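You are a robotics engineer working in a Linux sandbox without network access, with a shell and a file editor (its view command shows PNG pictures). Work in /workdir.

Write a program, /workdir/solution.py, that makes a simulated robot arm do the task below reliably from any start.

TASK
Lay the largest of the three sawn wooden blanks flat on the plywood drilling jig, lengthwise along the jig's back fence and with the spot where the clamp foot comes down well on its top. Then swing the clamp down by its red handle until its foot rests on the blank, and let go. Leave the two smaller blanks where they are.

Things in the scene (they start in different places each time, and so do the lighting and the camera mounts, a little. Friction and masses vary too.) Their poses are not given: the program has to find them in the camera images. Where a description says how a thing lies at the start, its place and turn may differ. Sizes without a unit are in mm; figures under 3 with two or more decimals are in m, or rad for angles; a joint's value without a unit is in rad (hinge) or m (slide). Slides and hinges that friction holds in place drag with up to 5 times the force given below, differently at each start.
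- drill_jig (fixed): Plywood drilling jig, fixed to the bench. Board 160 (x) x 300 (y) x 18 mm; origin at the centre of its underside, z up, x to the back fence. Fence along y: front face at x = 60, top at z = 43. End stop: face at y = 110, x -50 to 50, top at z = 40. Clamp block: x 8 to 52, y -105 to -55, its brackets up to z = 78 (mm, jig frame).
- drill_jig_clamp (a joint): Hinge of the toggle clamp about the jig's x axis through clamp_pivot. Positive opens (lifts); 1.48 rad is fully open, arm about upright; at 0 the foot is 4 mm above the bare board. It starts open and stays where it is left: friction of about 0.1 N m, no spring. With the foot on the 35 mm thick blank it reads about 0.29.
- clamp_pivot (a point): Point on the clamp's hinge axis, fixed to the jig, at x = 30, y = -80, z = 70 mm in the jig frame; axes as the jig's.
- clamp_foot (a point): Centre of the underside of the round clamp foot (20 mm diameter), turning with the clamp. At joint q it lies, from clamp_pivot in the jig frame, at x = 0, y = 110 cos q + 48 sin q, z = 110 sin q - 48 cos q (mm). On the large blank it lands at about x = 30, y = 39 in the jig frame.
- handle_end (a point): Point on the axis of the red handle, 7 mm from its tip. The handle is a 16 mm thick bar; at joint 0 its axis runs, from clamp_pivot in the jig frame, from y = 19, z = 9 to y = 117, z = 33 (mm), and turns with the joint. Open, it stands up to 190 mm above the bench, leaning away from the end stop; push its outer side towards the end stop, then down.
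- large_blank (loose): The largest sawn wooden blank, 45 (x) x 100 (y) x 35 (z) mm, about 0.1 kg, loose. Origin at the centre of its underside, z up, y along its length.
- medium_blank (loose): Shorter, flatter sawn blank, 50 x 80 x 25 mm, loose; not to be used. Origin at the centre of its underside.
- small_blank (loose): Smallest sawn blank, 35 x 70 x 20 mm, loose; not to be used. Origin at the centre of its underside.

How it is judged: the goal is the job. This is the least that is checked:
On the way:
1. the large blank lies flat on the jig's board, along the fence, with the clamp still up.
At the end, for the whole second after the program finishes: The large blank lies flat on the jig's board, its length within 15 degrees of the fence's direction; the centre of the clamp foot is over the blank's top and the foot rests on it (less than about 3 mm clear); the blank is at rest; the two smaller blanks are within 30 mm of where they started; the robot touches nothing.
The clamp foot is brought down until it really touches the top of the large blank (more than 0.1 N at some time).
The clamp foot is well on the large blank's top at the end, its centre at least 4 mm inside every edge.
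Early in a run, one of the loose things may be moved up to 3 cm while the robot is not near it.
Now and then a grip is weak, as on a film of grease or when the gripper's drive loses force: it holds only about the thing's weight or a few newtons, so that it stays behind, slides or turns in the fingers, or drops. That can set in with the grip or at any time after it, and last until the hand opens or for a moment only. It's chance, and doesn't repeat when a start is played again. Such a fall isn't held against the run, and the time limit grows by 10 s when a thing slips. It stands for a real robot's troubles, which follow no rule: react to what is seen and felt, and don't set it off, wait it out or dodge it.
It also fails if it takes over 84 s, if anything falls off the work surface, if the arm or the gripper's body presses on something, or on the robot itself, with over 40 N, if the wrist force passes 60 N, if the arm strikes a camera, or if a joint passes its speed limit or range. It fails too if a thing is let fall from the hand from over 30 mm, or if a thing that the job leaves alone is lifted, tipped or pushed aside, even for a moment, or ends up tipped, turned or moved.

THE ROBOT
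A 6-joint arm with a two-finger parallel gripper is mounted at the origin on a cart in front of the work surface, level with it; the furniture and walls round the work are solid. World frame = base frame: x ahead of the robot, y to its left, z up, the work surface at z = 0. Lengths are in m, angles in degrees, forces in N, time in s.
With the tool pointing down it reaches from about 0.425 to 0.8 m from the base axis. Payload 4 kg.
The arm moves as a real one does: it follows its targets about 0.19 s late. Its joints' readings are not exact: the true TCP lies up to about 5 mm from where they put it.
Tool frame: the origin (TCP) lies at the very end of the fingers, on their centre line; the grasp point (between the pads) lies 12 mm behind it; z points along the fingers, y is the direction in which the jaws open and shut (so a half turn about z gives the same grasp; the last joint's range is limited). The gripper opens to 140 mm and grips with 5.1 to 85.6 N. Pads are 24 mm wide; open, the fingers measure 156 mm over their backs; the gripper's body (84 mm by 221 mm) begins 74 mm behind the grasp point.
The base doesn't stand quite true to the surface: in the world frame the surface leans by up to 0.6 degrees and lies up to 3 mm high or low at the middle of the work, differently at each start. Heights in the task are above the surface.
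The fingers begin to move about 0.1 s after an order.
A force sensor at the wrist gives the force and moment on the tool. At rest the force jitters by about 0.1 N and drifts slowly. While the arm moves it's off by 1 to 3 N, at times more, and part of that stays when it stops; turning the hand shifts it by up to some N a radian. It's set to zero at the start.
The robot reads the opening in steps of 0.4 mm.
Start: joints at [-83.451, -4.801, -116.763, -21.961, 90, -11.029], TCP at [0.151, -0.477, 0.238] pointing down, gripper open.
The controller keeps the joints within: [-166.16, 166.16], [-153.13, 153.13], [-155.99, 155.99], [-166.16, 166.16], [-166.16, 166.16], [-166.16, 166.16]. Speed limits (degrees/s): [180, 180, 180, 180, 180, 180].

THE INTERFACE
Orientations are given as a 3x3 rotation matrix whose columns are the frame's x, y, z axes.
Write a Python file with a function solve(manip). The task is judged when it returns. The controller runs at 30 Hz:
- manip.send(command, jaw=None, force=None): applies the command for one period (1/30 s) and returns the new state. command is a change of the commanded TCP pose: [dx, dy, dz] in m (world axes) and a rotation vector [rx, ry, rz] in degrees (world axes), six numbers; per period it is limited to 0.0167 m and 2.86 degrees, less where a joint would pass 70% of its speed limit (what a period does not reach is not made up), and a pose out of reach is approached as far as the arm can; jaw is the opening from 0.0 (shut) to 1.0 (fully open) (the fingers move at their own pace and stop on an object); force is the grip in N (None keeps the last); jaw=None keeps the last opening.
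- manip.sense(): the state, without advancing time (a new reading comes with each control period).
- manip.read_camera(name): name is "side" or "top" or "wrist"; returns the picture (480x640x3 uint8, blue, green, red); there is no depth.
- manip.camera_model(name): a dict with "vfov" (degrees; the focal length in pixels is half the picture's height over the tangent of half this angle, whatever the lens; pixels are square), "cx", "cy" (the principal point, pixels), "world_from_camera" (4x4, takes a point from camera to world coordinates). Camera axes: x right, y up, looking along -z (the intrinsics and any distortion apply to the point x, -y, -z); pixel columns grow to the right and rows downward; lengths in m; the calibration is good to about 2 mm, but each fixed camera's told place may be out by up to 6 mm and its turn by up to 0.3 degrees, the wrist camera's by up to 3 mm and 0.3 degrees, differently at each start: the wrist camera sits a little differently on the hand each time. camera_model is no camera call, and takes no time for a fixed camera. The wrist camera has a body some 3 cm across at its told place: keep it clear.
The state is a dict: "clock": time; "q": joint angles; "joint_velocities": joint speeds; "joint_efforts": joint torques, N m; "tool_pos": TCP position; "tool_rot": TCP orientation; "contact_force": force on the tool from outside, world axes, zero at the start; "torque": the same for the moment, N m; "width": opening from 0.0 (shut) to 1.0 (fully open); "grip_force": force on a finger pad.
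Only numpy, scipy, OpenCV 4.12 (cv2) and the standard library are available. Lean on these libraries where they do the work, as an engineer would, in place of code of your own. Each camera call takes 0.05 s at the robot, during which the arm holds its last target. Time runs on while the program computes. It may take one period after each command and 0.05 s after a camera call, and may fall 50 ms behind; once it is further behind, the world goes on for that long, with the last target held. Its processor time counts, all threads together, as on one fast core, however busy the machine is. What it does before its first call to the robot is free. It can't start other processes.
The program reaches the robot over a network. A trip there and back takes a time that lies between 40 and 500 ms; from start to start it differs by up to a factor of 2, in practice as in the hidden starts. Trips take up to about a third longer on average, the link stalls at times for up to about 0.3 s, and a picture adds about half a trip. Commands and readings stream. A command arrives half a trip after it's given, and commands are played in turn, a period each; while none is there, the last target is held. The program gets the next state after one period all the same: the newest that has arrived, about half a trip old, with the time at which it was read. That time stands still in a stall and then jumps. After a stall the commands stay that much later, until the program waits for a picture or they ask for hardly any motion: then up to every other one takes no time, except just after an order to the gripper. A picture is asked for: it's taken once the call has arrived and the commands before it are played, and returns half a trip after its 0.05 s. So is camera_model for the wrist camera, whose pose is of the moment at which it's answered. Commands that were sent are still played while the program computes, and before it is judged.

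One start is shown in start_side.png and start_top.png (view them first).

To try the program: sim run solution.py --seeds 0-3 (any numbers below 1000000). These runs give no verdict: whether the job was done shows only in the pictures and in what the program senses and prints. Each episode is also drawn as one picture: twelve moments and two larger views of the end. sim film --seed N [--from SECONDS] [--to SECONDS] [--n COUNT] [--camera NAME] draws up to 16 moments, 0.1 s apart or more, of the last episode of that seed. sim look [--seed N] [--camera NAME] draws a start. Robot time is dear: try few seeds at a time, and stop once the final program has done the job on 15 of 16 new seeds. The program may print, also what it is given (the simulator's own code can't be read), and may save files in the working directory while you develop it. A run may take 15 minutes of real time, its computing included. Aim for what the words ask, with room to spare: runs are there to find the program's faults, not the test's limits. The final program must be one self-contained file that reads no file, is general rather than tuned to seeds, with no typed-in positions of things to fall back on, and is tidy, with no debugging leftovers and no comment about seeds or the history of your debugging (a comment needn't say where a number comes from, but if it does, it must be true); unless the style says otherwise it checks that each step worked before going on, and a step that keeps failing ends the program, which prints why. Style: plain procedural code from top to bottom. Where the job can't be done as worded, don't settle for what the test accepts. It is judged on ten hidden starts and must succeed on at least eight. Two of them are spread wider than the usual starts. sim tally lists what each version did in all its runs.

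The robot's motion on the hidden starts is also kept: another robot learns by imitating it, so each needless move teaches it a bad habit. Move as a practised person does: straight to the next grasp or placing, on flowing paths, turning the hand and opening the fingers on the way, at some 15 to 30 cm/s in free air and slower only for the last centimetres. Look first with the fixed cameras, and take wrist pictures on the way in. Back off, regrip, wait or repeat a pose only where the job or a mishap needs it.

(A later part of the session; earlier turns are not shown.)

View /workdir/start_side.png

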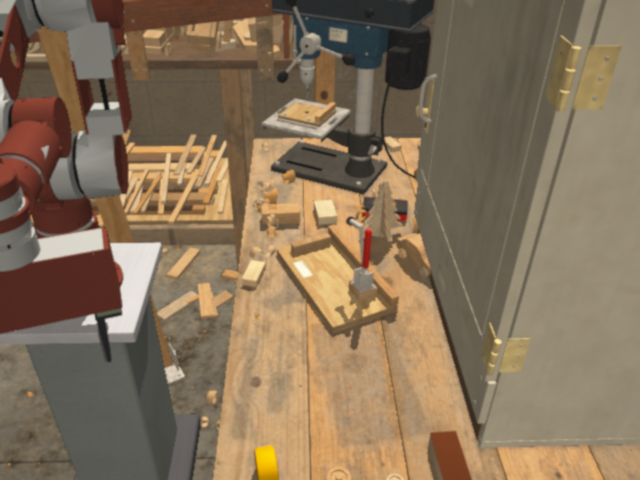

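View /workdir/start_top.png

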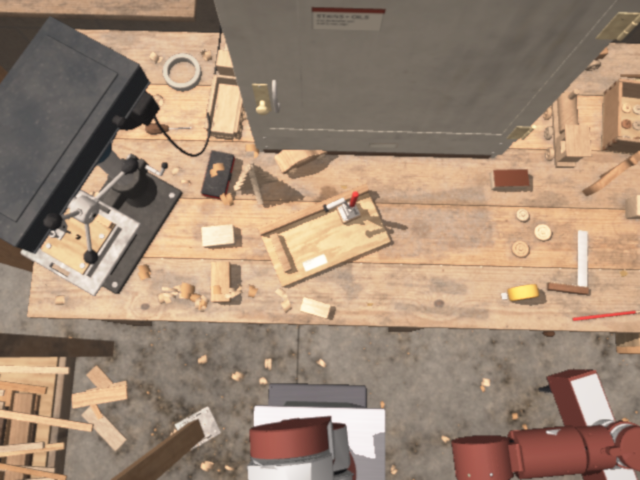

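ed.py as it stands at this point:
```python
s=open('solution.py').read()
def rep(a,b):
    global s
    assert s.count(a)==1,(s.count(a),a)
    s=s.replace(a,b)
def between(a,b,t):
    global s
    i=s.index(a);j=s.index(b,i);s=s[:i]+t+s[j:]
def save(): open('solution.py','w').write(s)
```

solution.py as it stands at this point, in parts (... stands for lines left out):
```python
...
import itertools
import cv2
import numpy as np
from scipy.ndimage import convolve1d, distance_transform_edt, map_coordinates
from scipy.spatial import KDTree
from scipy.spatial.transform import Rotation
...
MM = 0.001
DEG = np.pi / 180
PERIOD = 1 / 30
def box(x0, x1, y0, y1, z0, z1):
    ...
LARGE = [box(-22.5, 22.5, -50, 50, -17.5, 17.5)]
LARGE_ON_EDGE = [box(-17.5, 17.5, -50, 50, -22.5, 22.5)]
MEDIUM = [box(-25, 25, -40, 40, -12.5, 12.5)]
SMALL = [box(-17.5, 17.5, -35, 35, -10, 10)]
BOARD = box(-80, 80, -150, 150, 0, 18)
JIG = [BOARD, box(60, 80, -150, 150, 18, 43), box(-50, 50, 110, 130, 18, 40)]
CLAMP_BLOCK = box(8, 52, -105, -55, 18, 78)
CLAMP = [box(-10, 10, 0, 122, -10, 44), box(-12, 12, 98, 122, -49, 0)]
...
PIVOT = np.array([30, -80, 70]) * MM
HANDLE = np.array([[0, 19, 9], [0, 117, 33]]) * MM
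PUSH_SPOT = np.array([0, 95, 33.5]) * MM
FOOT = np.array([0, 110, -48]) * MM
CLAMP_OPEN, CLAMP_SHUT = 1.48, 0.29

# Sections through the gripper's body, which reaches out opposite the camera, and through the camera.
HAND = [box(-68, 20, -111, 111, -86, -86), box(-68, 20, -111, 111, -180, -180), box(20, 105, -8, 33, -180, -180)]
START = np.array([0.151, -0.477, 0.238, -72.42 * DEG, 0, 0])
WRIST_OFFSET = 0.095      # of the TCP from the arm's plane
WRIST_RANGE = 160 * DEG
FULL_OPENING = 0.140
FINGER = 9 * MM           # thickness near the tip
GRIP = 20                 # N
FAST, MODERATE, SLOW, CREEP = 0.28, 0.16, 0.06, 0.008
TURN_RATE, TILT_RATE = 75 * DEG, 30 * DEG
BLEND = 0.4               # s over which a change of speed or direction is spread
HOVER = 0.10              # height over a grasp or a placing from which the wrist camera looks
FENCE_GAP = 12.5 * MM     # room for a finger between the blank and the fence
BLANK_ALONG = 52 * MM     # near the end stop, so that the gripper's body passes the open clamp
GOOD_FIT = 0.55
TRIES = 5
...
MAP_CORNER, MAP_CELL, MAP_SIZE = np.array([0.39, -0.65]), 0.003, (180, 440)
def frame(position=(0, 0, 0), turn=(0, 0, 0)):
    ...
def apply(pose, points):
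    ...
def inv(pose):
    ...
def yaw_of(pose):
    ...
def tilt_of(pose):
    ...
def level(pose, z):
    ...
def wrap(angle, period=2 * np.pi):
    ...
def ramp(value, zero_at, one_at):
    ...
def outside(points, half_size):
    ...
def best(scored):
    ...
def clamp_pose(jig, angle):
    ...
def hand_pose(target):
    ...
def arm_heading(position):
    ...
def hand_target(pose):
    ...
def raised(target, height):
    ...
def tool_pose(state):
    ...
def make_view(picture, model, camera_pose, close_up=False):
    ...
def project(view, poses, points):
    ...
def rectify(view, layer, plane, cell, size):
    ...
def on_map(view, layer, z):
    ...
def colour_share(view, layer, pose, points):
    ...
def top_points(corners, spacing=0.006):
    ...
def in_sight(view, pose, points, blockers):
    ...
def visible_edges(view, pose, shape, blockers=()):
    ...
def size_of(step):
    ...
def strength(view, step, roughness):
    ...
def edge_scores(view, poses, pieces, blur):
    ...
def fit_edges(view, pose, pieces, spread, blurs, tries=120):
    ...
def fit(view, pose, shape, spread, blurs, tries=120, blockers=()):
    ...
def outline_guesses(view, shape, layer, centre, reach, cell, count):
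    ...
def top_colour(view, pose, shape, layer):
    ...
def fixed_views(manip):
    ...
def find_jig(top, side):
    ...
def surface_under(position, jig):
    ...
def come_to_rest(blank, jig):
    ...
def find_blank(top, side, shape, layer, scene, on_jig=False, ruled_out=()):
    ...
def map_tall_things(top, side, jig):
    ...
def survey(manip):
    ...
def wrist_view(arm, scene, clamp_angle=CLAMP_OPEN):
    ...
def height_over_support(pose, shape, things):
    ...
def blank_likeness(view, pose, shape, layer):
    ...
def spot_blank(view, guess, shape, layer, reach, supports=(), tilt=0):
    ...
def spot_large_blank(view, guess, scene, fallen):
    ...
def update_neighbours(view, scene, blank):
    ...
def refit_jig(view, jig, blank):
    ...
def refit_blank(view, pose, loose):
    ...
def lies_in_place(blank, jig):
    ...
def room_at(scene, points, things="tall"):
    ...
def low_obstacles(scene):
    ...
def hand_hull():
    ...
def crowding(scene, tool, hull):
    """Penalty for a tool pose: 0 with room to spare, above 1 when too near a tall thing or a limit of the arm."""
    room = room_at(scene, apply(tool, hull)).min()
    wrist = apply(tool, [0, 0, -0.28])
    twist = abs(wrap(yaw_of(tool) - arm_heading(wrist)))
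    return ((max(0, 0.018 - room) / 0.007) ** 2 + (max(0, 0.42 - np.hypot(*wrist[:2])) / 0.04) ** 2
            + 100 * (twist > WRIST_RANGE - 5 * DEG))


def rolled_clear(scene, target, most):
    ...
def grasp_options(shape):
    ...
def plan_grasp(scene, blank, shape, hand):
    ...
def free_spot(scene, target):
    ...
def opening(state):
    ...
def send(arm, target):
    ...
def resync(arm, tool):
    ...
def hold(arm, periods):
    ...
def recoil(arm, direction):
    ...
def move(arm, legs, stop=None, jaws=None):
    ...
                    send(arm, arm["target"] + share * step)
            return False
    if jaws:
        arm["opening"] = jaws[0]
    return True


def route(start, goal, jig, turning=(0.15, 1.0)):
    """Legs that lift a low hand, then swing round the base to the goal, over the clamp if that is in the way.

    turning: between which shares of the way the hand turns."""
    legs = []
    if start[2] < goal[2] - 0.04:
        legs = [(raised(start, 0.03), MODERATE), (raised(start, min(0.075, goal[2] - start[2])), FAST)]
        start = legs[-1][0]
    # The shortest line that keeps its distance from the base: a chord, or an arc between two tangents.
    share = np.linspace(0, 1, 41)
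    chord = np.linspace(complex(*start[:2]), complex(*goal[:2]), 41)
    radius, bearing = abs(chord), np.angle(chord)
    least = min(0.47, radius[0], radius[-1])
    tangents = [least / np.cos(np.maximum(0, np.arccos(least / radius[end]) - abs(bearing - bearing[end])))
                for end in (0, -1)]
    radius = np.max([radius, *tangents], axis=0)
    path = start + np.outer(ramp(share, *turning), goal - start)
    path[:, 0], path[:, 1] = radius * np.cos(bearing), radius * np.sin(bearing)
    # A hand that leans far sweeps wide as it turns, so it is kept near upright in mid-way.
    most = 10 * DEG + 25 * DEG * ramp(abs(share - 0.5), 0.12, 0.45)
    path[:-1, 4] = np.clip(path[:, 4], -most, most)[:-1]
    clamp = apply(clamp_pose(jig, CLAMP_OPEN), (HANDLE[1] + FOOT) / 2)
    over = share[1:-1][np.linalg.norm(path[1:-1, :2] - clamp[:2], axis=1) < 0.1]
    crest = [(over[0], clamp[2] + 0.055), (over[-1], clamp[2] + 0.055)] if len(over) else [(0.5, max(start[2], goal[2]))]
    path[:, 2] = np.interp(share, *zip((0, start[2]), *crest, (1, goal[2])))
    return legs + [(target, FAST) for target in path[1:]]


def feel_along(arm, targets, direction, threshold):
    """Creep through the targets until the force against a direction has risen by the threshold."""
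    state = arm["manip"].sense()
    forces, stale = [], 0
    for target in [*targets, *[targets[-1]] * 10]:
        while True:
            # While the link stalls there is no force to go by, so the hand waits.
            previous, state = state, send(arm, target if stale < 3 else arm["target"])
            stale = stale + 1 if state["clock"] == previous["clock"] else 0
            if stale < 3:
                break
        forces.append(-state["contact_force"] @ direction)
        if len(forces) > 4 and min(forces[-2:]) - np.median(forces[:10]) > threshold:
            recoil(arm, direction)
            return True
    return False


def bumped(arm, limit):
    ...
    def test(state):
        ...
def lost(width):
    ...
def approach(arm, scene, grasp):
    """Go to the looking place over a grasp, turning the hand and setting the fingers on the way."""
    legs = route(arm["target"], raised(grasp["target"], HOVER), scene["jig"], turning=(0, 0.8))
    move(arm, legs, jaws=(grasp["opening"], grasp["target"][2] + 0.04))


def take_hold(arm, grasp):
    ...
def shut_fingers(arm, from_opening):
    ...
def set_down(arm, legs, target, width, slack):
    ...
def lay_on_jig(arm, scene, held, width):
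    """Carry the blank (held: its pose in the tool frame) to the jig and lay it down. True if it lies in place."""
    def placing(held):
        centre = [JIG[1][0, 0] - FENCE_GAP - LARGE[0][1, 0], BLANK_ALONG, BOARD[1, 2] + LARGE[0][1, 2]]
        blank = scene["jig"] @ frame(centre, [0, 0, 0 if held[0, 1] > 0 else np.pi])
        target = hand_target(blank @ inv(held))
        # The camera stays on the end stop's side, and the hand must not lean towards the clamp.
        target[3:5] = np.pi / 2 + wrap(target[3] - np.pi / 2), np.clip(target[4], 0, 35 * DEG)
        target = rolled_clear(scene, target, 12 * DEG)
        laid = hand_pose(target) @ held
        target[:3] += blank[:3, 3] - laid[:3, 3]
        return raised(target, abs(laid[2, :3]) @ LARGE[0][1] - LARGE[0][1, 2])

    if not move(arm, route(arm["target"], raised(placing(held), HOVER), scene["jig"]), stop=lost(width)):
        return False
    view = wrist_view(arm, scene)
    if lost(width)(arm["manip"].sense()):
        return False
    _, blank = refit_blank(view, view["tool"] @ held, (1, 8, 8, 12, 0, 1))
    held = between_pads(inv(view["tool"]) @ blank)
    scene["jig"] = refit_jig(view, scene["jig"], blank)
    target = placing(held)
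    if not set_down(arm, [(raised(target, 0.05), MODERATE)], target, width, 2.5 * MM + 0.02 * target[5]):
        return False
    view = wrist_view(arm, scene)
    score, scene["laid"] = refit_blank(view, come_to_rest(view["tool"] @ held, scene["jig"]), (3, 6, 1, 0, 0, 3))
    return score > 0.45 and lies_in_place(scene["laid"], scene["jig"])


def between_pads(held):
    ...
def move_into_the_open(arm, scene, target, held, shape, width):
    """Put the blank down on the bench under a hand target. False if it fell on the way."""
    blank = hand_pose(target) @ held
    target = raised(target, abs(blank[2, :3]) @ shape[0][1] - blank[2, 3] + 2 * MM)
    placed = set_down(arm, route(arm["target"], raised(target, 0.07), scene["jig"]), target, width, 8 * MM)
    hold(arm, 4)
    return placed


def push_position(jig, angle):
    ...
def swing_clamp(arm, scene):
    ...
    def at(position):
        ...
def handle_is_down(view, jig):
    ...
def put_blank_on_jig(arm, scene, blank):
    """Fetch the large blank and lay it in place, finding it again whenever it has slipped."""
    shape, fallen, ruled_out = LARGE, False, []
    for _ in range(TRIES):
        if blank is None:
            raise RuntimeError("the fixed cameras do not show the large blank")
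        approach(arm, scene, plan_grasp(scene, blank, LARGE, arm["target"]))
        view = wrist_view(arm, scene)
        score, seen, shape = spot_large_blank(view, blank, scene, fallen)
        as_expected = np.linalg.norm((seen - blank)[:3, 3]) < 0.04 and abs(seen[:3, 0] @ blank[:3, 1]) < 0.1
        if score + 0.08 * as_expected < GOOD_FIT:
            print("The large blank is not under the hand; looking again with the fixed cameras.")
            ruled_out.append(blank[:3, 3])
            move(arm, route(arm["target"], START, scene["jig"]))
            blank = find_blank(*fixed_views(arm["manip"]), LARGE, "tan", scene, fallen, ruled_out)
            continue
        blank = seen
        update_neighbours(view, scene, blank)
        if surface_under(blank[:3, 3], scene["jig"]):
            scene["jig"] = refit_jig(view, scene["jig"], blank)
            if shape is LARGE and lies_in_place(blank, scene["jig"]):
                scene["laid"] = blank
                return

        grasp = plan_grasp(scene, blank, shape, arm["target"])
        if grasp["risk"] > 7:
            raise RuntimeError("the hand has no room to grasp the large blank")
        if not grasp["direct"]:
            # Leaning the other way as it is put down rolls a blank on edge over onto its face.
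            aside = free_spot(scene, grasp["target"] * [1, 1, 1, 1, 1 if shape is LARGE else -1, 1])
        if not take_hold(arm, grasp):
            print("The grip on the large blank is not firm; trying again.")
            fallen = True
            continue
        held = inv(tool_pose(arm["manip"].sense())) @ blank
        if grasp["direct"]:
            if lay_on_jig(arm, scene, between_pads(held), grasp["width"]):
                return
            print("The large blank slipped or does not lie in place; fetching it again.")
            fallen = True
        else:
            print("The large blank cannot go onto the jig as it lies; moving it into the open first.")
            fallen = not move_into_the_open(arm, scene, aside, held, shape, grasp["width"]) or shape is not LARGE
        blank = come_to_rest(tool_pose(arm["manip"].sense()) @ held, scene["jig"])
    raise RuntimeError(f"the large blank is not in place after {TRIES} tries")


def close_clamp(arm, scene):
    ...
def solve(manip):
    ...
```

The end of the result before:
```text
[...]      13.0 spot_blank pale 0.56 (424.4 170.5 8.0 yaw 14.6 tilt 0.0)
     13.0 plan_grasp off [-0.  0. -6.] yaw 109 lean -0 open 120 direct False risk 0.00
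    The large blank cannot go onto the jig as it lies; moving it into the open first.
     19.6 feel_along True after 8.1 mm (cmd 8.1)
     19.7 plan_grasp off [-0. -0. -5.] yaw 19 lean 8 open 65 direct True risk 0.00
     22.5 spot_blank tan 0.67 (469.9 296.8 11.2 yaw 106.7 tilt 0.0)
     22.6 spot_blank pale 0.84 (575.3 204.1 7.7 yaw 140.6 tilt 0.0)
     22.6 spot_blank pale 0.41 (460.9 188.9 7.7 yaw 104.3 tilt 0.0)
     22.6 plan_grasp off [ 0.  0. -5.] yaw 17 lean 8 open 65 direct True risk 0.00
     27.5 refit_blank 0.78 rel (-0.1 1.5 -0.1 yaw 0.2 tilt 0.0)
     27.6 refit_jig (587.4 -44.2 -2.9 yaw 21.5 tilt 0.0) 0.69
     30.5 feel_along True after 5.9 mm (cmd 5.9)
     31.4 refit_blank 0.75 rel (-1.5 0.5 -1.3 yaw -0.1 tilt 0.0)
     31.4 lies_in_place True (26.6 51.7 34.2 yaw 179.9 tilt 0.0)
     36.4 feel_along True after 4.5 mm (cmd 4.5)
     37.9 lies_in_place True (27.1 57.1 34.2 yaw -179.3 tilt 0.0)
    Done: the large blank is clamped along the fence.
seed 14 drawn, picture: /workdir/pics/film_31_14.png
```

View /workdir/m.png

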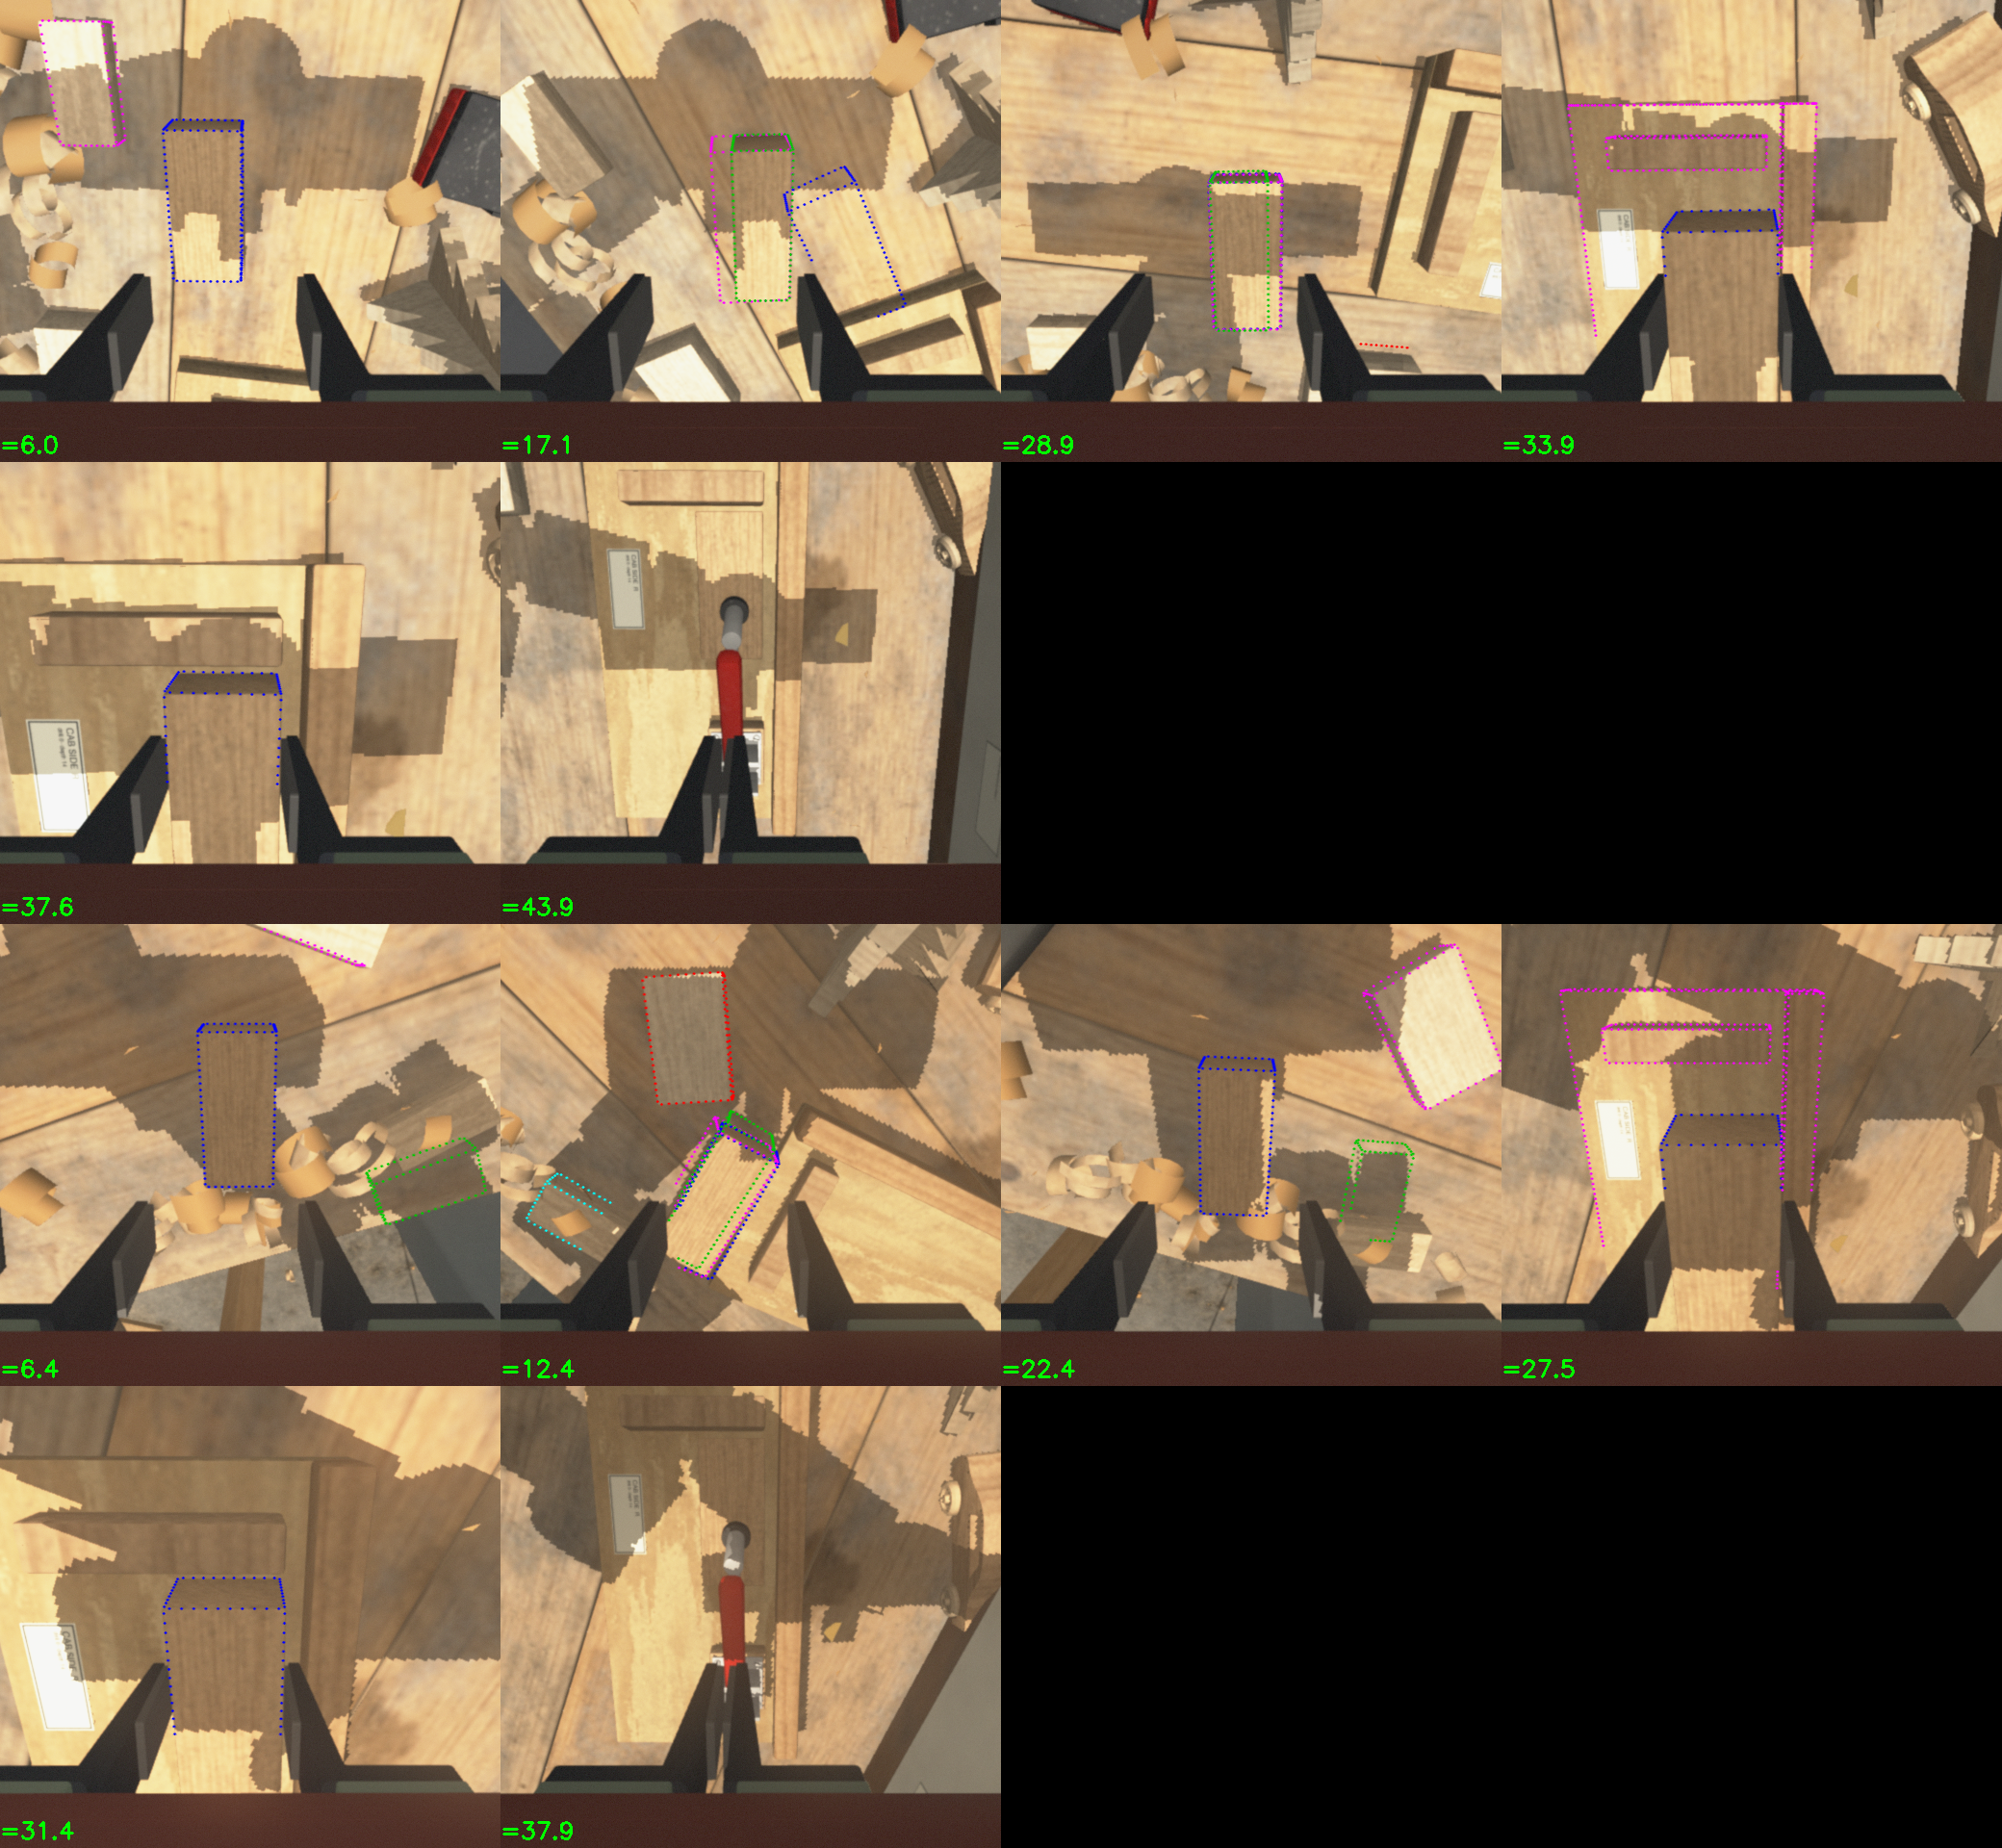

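```bash
cd /workdir; cat > t12.py <<'E'
import pickle,solution as V
from solution import *
class M:
    def __init__(s,d): s.d=d
    def camera_model(s,n): return s.d[n][1]
    def read_camera(s,n): return s.d[n][0]
d=pickle.load(open('data/c_0.pkl','rb'));top,side=fixed_views(M(d))
for px in((420,80),(418,117)):
    r=np.linalg.solve(side['matrix'][:,:3],[*px,1]);print('door handle',side['eye']+r*(.14-side['eye'][1])/r[1])
sc0,_=survey(M(d));rng=np.random.default_rng(1)
hull=np.vstack([hand_hull(),top_points(box(-68,20,-111,111,-130,-130),.02),top_points(box(70,100,0,28,-200,-200),.02)]+[[[.045*np.cos(a),.045*np.sin(a),z] for a in np.arange(8)*np.pi/4] for z in(-.25,-.33)]+[top_points(box(-12,12,-40,40,z,z),.012) for z in(0,-40)])
def boxd(P,T,lo,hi): Q=apply(inv(T),P);q=np.maximum(lo-Q,Q-hi);return (np.linalg.norm(np.maximum(q,0),axis=1)+np.minimum(q.max(1),0)).min()
TT=frame([.397,.513,0],[0,0,-28*DEG])
def check(start,legs,jig):
    pts=[start]+[l[0] for l in legs];path=np.vstack([np.linspace(a,b,2+int(np.linalg.norm((b-a)*[1,1,1,.1,.1,.1])/.015))[1:] for a,b in zip(pts,pts[1:])])
    P=np.vstack([apply(hand_pose(t),hull) for t in path])
    return dict(table=boxd(P,TT,np.array([0,0,.14]),np.array([.19,.19,.17])),cab=.805-P[:,0].max(),door=boxd(P,np.eye(4),np.array([.755,.13,.24]),np.array([.81,.15,.36])),
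      knob=min(np.linalg.norm(P-k,axis=1).min() for k in([.46,.469,.319],[.627,.381,.394],[.524,.433,.411],[.706,.38,.161]))-.016,
      clamp=min(boxd(P,clamp_pose(jig,1.48),*b) for b in CLAMP),q6=(166-max(abs(t[3]-arm_heading(t)) for t in path)/DEG)/1000)
n=ind=0
for i in range(250):
    jig=frame([rng.uniform(.44,.66),rng.uniform(-.25,-.03),0],[0,0,rng.uniform(-13,32)*DEG])
    b=frame([rng.uniform(.39,.64),rng.uniform(.03,.41),.0175],[0,0,rng.uniform(0,np.pi)])
    P=apply(b,top_points(LARGE[0]))
    if not .42<np.hypot(*b[:2,3])<.68 or outside(apply(inv(jig),P),BOARD[1]).min()<.025 or (P[:,:2]@[.47,.883]).max()>.635: continue
    sc={**sc0,'jig':jig,'jig_on_map':jig[:2,3],'others':[]};n+=1
    g=plan_grasp(sc,b,LARGE,START);t=g['target']
    legs=route(START,raised(t,HOVER),jig,(0,.8))+[(t,1)];R={'in':check(START,legs,jig)}
    if g['direct']:
        held=inv(hand_pose(t))@b;p=hand_target(jig@frame([.025,.052,.0355],[0,0,0 if held[0,1]>0 else np.pi])@inv(held));p[3]=np.pi/2+wrap(p[3]-np.pi/2);p=rolled_clear(sc,p,12*DEG)
        R['carry']=check(t,route(t,raised(p,HOVER),jig)+[(p,1)],jig)
        at=lambda y,z:rolled_clear(sc,[*apply(jig,[.03,y*MM,z*MM]),yaw_of(jig)+np.pi/2,0],44*DEG)
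        R['swing']=check(p,[(raised(p,.085),1)]+[(at(y,z),1) for y,z in((25,185),(-10,220),(-115,220),(-143,200),(-141,168))],jig);R['swing'].pop('clamp');R['swing'].pop('q6')
    else:
        ind+=1
        try: a=free_spot(sc,t);R['aside']=check(t,route(t,raised(a,.07),jig)+[(a,1)],jig)
        except RuntimeError as e: print(e)
    bad={k+':'+m:round(v*1e3) for k,r in R.items() for m,v in r.items() if v<.006}
    if bad or g['risk']>1: print(np.round(jig[:2,3],2),round(yaw_of(jig)/DEG),np.round(b[:2,3],2),np.round(t[3:5]/DEG),g['direct'],'%.1f'%g['risk'],bad)
print(n,ind)
E
OMP_NUM_THREADS=1 python3 t12.py
```

```text
door handle [0.76553697 0.14       0.42711518]
door handle [0.76774669 0.14       0.34277444]
[ 0.49 -0.11] 23 [0.63 0.09] [-3. -0.] True 0.0 {'carry:clamp': -1}
[ 0.46 -0.11] 4 [0.57 0.28] [168.  30.] True 0.0 {'in:q6': 4}
[ 0.61 -0.12] -4 [0.59 0.21] [160.  -0.] False 0.0 {'in:q6': 4}
[ 0.61 -0.15] 30 [0.61 0.2 ] [167.  15.] True 0.0 {'in:q6': -4, 'carry:q6': 5}
[ 0.61 -0.16] 30 [0.61 0.17] [155.  15.] True 0.0 {'in:q6': 5}
196 36
```

```bash
cd /workdir; sed -i 's/\[.755,.13,.24\]/[.758,.12,.33]/; s/\[.81,.15,.36\]/[.81,.16,.44]/; s/range(250)/range(700)/' t12.py
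cat >> t12.py <<'E'
jig=frame([.49,-.11,0],[0,0,23*DEG]);t=np.array([.62,.09,.012,-3*DEG,0,0]);p=np.r_[apply(jig,[.025,.064,.13]),113*DEG,0,0]
for l,_ in route(t,p,jig)[::4]: print(np.round(apply(inv(jig),l[:3])*1e3),round(l[3]/DEG),round(1e3*min(boxd(apply(hand_pose(l),hull),clamp_pose(jig,1.48),*b) for b in CLAMP)))
E
OMP_NUM_THREADS=1 python3 t12.py | grep -v "{'in:q6': [-0-9]*}"
```

```text
door handle [0.76553697 0.14       0.42711518]
door handle [0.76774669 0.14       0.34277444]
[ 0.49 -0.11] 23 [0.63 0.09] [-3. -0.] True 0.0 {'carry:clamp': -1}
[ 0.61 -0.15] 30 [0.61 0.2 ] [167.  15.] True 0.0 {'in:q6': -4, 'carry:q6': 5}
[ 0.6 -0.1] -13 [0.64 0.15] [-137.   30.] True 0.0 {'carry:cab': 4, 'carry:door': -2}
[ 0.51 -0.21] 17 [0.43 0.4 ] [194.  30.] True 0.0 {'in:table': 1, 'in:q6': -7, 'carry:table': 1, 'carry:q6': -1}
[ 0.45 -0.07] 11 [0.62 0.09] [-10.  -0.] True 0.0 {'carry:clamp': 3}
[ 0.58 -0.18] 25 [0.63 0.24] [172.  22.] True 0.0 {'in:q6': -5, 'carry:q6': 3}
[ 0.65 -0.13] 32 [0.57 0.34] [-123.   15.] True 0.0 {'swing:cab': 5}
[ 0.45 -0.14] 31 [0.62 0.03] [96.  8.] True 0.0 {'carry:clamp': -5}
[ 0.48 -0.14] 9 [0.47 0.34] [181.  30.] True 0.0 {'in:q6': -2, 'carry:q6': 5}
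[ 0.64 -0.06] -6 [0.47 0.38] [-104.   22.] True 0.0 {'carry:door': -14}
[ 0.66 -0.22] 29 [0.55 0.29] [-101.    8.] True 0.0 {'swing:cab': -1}
[ 0.62 -0.19] -8 [0.64 0.16] [-135.   30.] True 0.0 {'carry:cab': -6}
544 96
[198. 133.  42.] -3 96
[189. 127.  93.] -3 86
[176. 119. 102.] 0 69
[163. 110. 111.] 14 49
[150. 101. 119.] 28 53
[137.  93. 128.] 41 64
[124.  84. 130.] 55 63
[110.  74. 130.] 69 56
[ 96.  65. 130.] 82 44
[ 82.  56. 130.] 96 34
[ 68.  46. 130.] 110 29
```

```bash
cd /workdir; python3 - <<'E'
import ed
from ed import *
between('def route(','def feel_along','''def round_the_base(start, goal, count):
    """Radii and bearings along the shortest line that keeps its distance from the base."""
    chord = np.linspace(complex(*start[:2]), complex(*goal[:2]), count)
    radius, bearing = abs(chord), np.angle(chord)
    least = min(NEAREST, radius[0], radius[-1])
    if radius.min() < least:
        tangents = [least / np.cos(np.maximum(0, np.arccos(least / radius[end]) - abs(bearing - bearing[end])))
                    for end in (0, -1)]
        radius = np.max(tangents, axis=0)
    return radius, bearing


def route(start, goal, scene, turning=(0.15, 1.0)):
    """Legs that lift a low hand and take it to the goal, clear of the furniture and over the clamp if need be.

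    turning: between which shares of the way the hand turns."""
    legs = []
    if start[2] < goal[2] - 0.04:
        legs = [(raised(start, 0.03), MODERATE), (raised(start, min(0.075, goal[2] - start[2])), FAST)]
        start = legs[-1][0]
    share = np.linspace(0, 1, 41)
    midway = ramp(abs(share - 0.5), 0.45, 0.15)
    path = start + np.outer(ramp(share, *turning), goal - start)
    # A hand that leans far sweeps wide as it turns, so it is kept near upright in mid-way.
    if abs(goal[3] - start[3]) > 20 * DEG:
        path[:, 4] += midway * (np.clip(path[:, 4], -10 * DEG, 10 * DEG) - path[:, 4])

    radius, bearing = round_the_base(start, goal, len(share))
    hull, scored = hand_hull(), []
    for bow in (0, 0.02, 0.04, 0.06):
        bowed = np.maximum(radius - bow * np.sin(np.pi * share), np.minimum(radius, NEAREST))
        path[:, 0], path[:, 1] = bowed * np.cos(bearing), bowed * np.sin(bearing)
        room = [room_at(scene, apply(hand_pose(target), hull), "furniture").min() for target in path[::2]]
        length = np.linalg.norm(np.diff(path[:, :2], axis=0), axis=1).sum()
        scored.append((min(0, (room - 0.045 * midway[::2]).min()) - 0.7 * length - 0.1 * bow, path.copy()))
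    path = best(scored)[1]

    clamp = apply(clamp_pose(scene["jig"], CLAMP_OPEN), (HANDLE[1] + FOOT) / 2)
    over = share[1:-1][np.linalg.norm(path[1:-1, :2] - clamp[:2], axis=1) < 0.1]
    crest = [(place, clamp[2] + 0.055) for place in over] or [(0.5, max(start[2], goal[2]))]
    path[:, 2] = np.interp(share, *zip((0, start[2]), *crest, (1, goal[2])))
    return legs + [(target, FAST) for target in path[1:]]


''')
rep('WRIST_RANGE = 160 * DEG','WRIST_RANGE = 160 * DEG\nNEAREST = 0.47            # to the base, on the way from place to place')
rep('twist = abs(wrap(yaw_of(tool) - arm_heading(wrist)))','twist = max(abs(wrap(yaw_of(tool) - arm_heading(point))) for point in (wrist, tool[:3, 3]))')
rep('HOVER), scene["jig"], turning','HOVER), scene, turning')
rep('HOVER), scene["jig"]), stop','HOVER), scene), stop')
rep('0.07), scene["jig"])','0.07), scene)')
rep('START, scene["jig"]))','START, scene))')
save()
E
sed -i 's/HOVER),jig/HOVER),sc/g; s/,.07),jig/,.07),sc/; /^jig=frame/,$d' t12.py; OMP_NUM_THREADS=1 python3 t12.py | grep -v "{'in:q6': [-0-9]*}"; sed -n '/^def approach/,$p' solution.py; awk 'length>120{print FILENAME": "FNR": "length}' solution.py; python3 -m pyflakes solution.py
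```

```text
door handle [0.76553697 0.14       0.42711518]
door handle [0.76774669 0.14       0.34277444]
[ 0.51 -0.21] 17 [0.43 0.4 ] [ 14. -15.] False 0.0 {'in:table': 2, 'aside:table': 2}
[ 0.65 -0.13] 32 [0.57 0.34] [-123.   15.] True 0.0 {'swing:cab': 5}
[ 0.48 -0.14] 9 [0.47 0.34] [181.  30.] True 0.0 {'in:q6': -2, 'carry:q6': 5}
[ 0.66 -0.22] 29 [0.55 0.29] [-101.    8.] True 0.0 {'swing:cab': -1}
544 105
def approach(arm, scene, grasp):
    """Go to the looking place over a grasp, turning the hand and setting the fingers on the way."""
    legs = route(arm["target"], raised(grasp["target"], HOVER), scene, turning=(0, 0.8))
    move(arm, legs, jaws=(grasp["opening"], grasp["target"][2] + 0.04))


def take_hold(arm, grasp):
    """Go down and grip. True if the fingers hold something of the blank's width firmly."""
    target = grasp["target"]
    arm["opening"] = grasp["opening"]
    legs = [(raised(target, 0.055), MODERATE), (raised(target, 0.02), MODERATE), (target, SLOW)]
    if abs(target[3] - arm["target"][3]) > 20 * DEG:
        legs.insert(0, (raised(target, HOVER), FAST))
    if not move(arm, legs, stop=bumped(arm, 20)):
        return False
    hold(arm, 2)
    for _ in range(2):
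        state = shut_fingers(arm, grasp["opening"])
        on_blank = abs(opening(state) - grasp["width"]) < 3 * MM
        if on_blank and state["grip_force"] > GRIP / 2:
            return True
        arm["opening"] = grasp["opening"]
        hold(arm, 14)
        if not on_blank:
            break
        print("The grip feels weak; gripping anew.")
    return False


def shut_fingers(arm, from_opening):
    """Close the fingers, and return the state once they have stopped."""
    arm["opening"] = 0.0
    since = arm["manip"].sense()
    for _ in range(60):
        state = send(arm, arm["target"])
        if abs(opening(state) - opening(since)) > 0.5 * MM or opening(state) > from_opening - 2 * MM:
            since = state
        if state["clock"] - since["clock"] > (0.04 if state["grip_force"] > GRIP / 2 else 0.25):
            break
    return state


def set_down(arm, legs, target, width, slack):
    """Follow the legs, lower the blank until it is felt to touch, and let go. False if it fell on the way."""
    is_lost, is_bumped = lost(width), bumped(arm, 15)
    legs = [*legs, (raised(target, 0.03), MODERATE), (raised(target, 0.004), SLOW)]
    move(arm, legs, stop=lambda state: is_lost(state) or is_bumped(state))
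    if is_lost(arm["manip"].sense()):
        return False
    creep = [raised(arm["target"], -way) for way in np.arange(0, arm["target"][2] - target[2] + 0.02, CREEP * PERIOD)]
    if not feel_along(arm, creep, np.array([0, 0, -1]), 2.0):
        raise RuntimeError("the blank meets nothing where it should be put down")
    still_held = not is_lost(arm["manip"].sense())
    arm["opening"] = width + 2 * slack
    return still_held


def lay_on_jig(arm, scene, held, width):
    """Carry the blank (held: its pose in the tool frame) to the jig and lay it down. True if it lies in place."""
    def placing(held):
        centre = [JIG[1][0, 0] - FENCE_GAP - LARGE[0][1, 0], BLANK_ALONG, BOARD[1, 2] + LARGE[0][1, 2]]
        blank = scene["jig"] @ frame(centre, [0, 0, 0 if held[0, 1] > 0 else np.pi])
        target = hand_target(blank @ inv(held))
        # The camera stays on the end stop's side, and the hand must not lean towards the clamp.
        target[3:5] = np.pi / 2 + wrap(target[3] - np.pi / 2), np.clip(target[4], 0, 35 * DEG)
        target = rolled_clear(scene, target, 12 * DEG)
        laid = hand_pose(target) @ held
        target[:3] += blank[:3, 3] - laid[:3, 3]
        return raised(target, abs(laid[2, :3]) @ LARGE[0][1] - LARGE[0][1, 2])

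    if not move(arm, route(arm["target"], raised(placing(held), HOVER), scene), stop=lost(width)):
        return False
    view = wrist_view(arm, scene)
    if lost(width)(arm["manip"].sense()):
        return False
    _, blank = refit_blank(view, view["tool"] @ held, (1, 8, 8, 12, 0, 1))
    held = between_pads(inv(view["tool"]) @ blank)
    scene["jig"] = refit_jig(view, scene["jig"], blank)
    target = placing(held)
    if not set_down(arm, [(raised(target, 0.05), MODERATE)], target, width, 2.5 * MM + 0.02 * target[5]):
        return False
    view = wrist_view(arm, scene)
    score, scene["laid"] = refit_blank(view, come_to_rest(view["tool"] @ held, scene["jig"]), (3, 6, 1, 0, 0, 3))
    return score > 0.45 and lies_in_place(scene["laid"], scene["jig"])


def between_pads(held):
    """A blank's pose in the tool frame, centred and squared as the pads on its sides force it to be."""
    length = held[:3, 1] * [1, 0, 1] / np.hypot(held[0, 1], held[2, 1])
    across = np.array([0, np.sign(held[1, 0]), 0])
    pose = frame(held[:3, 3] * [1, 0, 1])
    pose[:3, :3] = np.column_stack([across, length, np.cross(across, length)])
    return pose


def move_into_the_open(arm, scene, target, held, shape, width):
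    """Put the blank down on the bench under a hand target. False if it fell on the way."""
    blank = hand_pose(target) @ held
    target = raised(target, abs(blank[2, :3]) @ shape[0][1] - blank[2, 3] + 2 * MM)
    placed = set_down(arm, route(arm["target"], raised(target, 0.07), scene), target, width, 8 * MM)
    hold(arm, 4)
    return placed


def push_position(jig, angle):
    """Where the TCP is when the front edge of the fingertips meets the handle, with the clamp at an angle."""
    return apply(clamp_pose(jig, angle), PUSH_SPOT) - 0.012 * jig[:3, 1]


def swing_clamp(arm, scene):
    """Go over the handle, push it round until the foot is felt to land, and back off. True if it is on the blank."""
    jig, start = scene["jig"], arm["target"]

    def at(position):
        return rolled_clear(scene, [*position, yaw_of(jig) + np.pi / 2, 0], 44 * DEG)

    legs = [(raised(start, 0.03), MODERATE), (raised(start, max(0.03, 0.115 - start[2])), FAST)]
    for y, z, speed in ((25, 185, FAST), (-10, 220, FAST), (-115, 220, FAST), (-143, 200, MODERATE), (-141, 168, MODERATE)):
        legs.append((at(apply(jig, [PIVOT[0], y * MM, z * MM])), speed))
    nearly = CLAMP_SHUT + 0.04
    first, last = at(push_position(jig, CLAMP_OPEN)), at(push_position(jig, nearly))
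    for angle, attitude in zip(np.linspace(CLAMP_OPEN, nearly, 24), np.linspace(first[3:], last[3:], 24)):
        legs.append((np.r_[push_position(jig, angle), attitude], 0.13 if angle > nearly + 0.2 else SLOW))
    landed = move(arm, legs, stop=bumped(arm, 20), jaws=(3 * MM, start[2] + 0.035))

    inwards = -clamp_pose(jig, CLAMP_SHUT + 0.24)[:3, 2]
    if landed:
        angles = np.arange(nearly, CLAMP_SHUT - 0.14, -CREEP * PERIOD / np.linalg.norm(PUSH_SPOT))
        landed = feel_along(arm, [np.r_[push_position(jig, angle), last[3:]] for angle in angles], inwards, 3.5)
    beyond = (arm["manip"].sense()["tool_pos"] - push_position(jig, CLAMP_SHUT)) @ inwards
    away = arm["target"] - [*(0.015 * inwards), 0, 0, 0]
    move(arm, [(away, MODERATE), (raised(away, 0.04), MODERATE)])
    return landed and abs(beyond) < 9 * MM


def handle_is_down(view, jig):
    """Whether a wrist view shows the handle's end where it is with the foot on the blank."""
    return colour_share(view, "red", clamp_pose(jig, CLAMP_SHUT), np.linspace(*HANDLE, 21)[15:19]) > 0.4


def put_blank_on_jig(arm, scene, blank):
    """Fetch the large blank and lay it in place, finding it again whenever it has slipped."""
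    shape, fallen, ruled_out = LARGE, False, []
    for _ in range(TRIES):
        if blank is None:
            raise RuntimeError("the fixed cameras do not show the large blank")
        approach(arm, scene, plan_grasp(scene, blank, LARGE, arm["target"]))
        view = wrist_view(arm, scene)
        score, seen, shape = spot_large_blank(view, blank, scene, fallen)
        as_expected = np.linalg.norm((seen - blank)[:3, 3]) < 0.04 and abs(seen[:3, 0] @ blank[:3, 1]) < 0.1
        if score + 0.08 * as_expected < GOOD_FIT:
            print("The large blank is not under the hand; looking again with the fixed cameras.")
            ruled_out.append(blank[:3, 3])
            move(arm, route(arm["target"], START, scene))
            blank = find_blank(*fixed_views(arm["manip"]), LARGE, "tan", scene, fallen, ruled_out)
            continue
        blank = seen
        update_neighbours(view, scene, blank)
        if surface_under(blank[:3, 3], scene["jig"]):
            scene["jig"] = refit_jig(view, scene["jig"], blank)
            if shape is LARGE and lies_in_place(blank, scene["jig"]):
                scene["laid"] = blank
                return

        grasp = plan_grasp(scene, blank, shape, arm["target"])
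        if grasp["risk"] > 7:
            raise RuntimeError("the hand has no room to grasp the large blank")
        if not grasp["direct"]:
            # Leaning the other way as it is put down rolls a blank on edge over onto its face.
            aside = free_spot(scene, grasp["target"] * [1, 1, 1, 1, 1 if shape is LARGE else -1, 1])
        if not take_hold(arm, grasp):
            print("The grip on the large blank is not firm; trying again.")
            fallen = True
            continue
        held = inv(tool_pose(arm["manip"].sense())) @ blank
        if grasp["direct"]:
            if lay_on_jig(arm, scene, between_pads(held), grasp["width"]):
                return
            print("The large blank slipped or does not lie in place; fetching it again.")
            fallen = True
        else:
            print("The large blank cannot go onto the jig as it lies; moving it into the open first.")
            fallen = not move_into_the_open(arm, scene, aside, held, shape, grasp["width"]) or shape is not LARGE
        blank = come_to_rest(tool_pose(arm["manip"].sense()) @ held, scene["jig"])
    raise RuntimeError(f"the large blank is not in place after {TRIES} tries")


def close_clamp(arm, scene):
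    """Swing the clamp down, and check by feel and by sight that it rests on the blank."""
    for _ in range(3):
        landed = swing_clamp(arm, scene)
        view = wrist_view(arm, scene, CLAMP_SHUT)
        if landed and handle_is_down(view, scene["jig"]):
            if not lies_in_place(fit(view, scene["laid"], LARGE, (1.5, 2, 0, 0, 0, 2), (3, 2, 2))[1], scene["jig"]):
                raise RuntimeError("the large blank shifted under the clamp")
            return
        print("The clamp's foot is not down on the blank; swinging it again.")
        scene["jig"] = refit_jig(view, scene["jig"], scene["laid"])
    raise RuntimeError("the clamp does not come down on the blank")


def solve(manip):
    lens = manip.camera_model("wrist")
    arm = {"manip": manip, "target": START, "lens": lens, "calibrated": False,
           "mount": inv(tool_pose(manip.sense())) @ lens["world_from_camera"]}
    try:
        scene, blank = survey(manip)
        put_blank_on_jig(arm, scene, blank)
        close_clamp(arm, scene)
        print("Done: the large blank is clamped along the fence.")
    except RuntimeError as error:
        print(f"Stopped: {error}.")
solution.py: 583: 125
solution.py: 874: 124
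```

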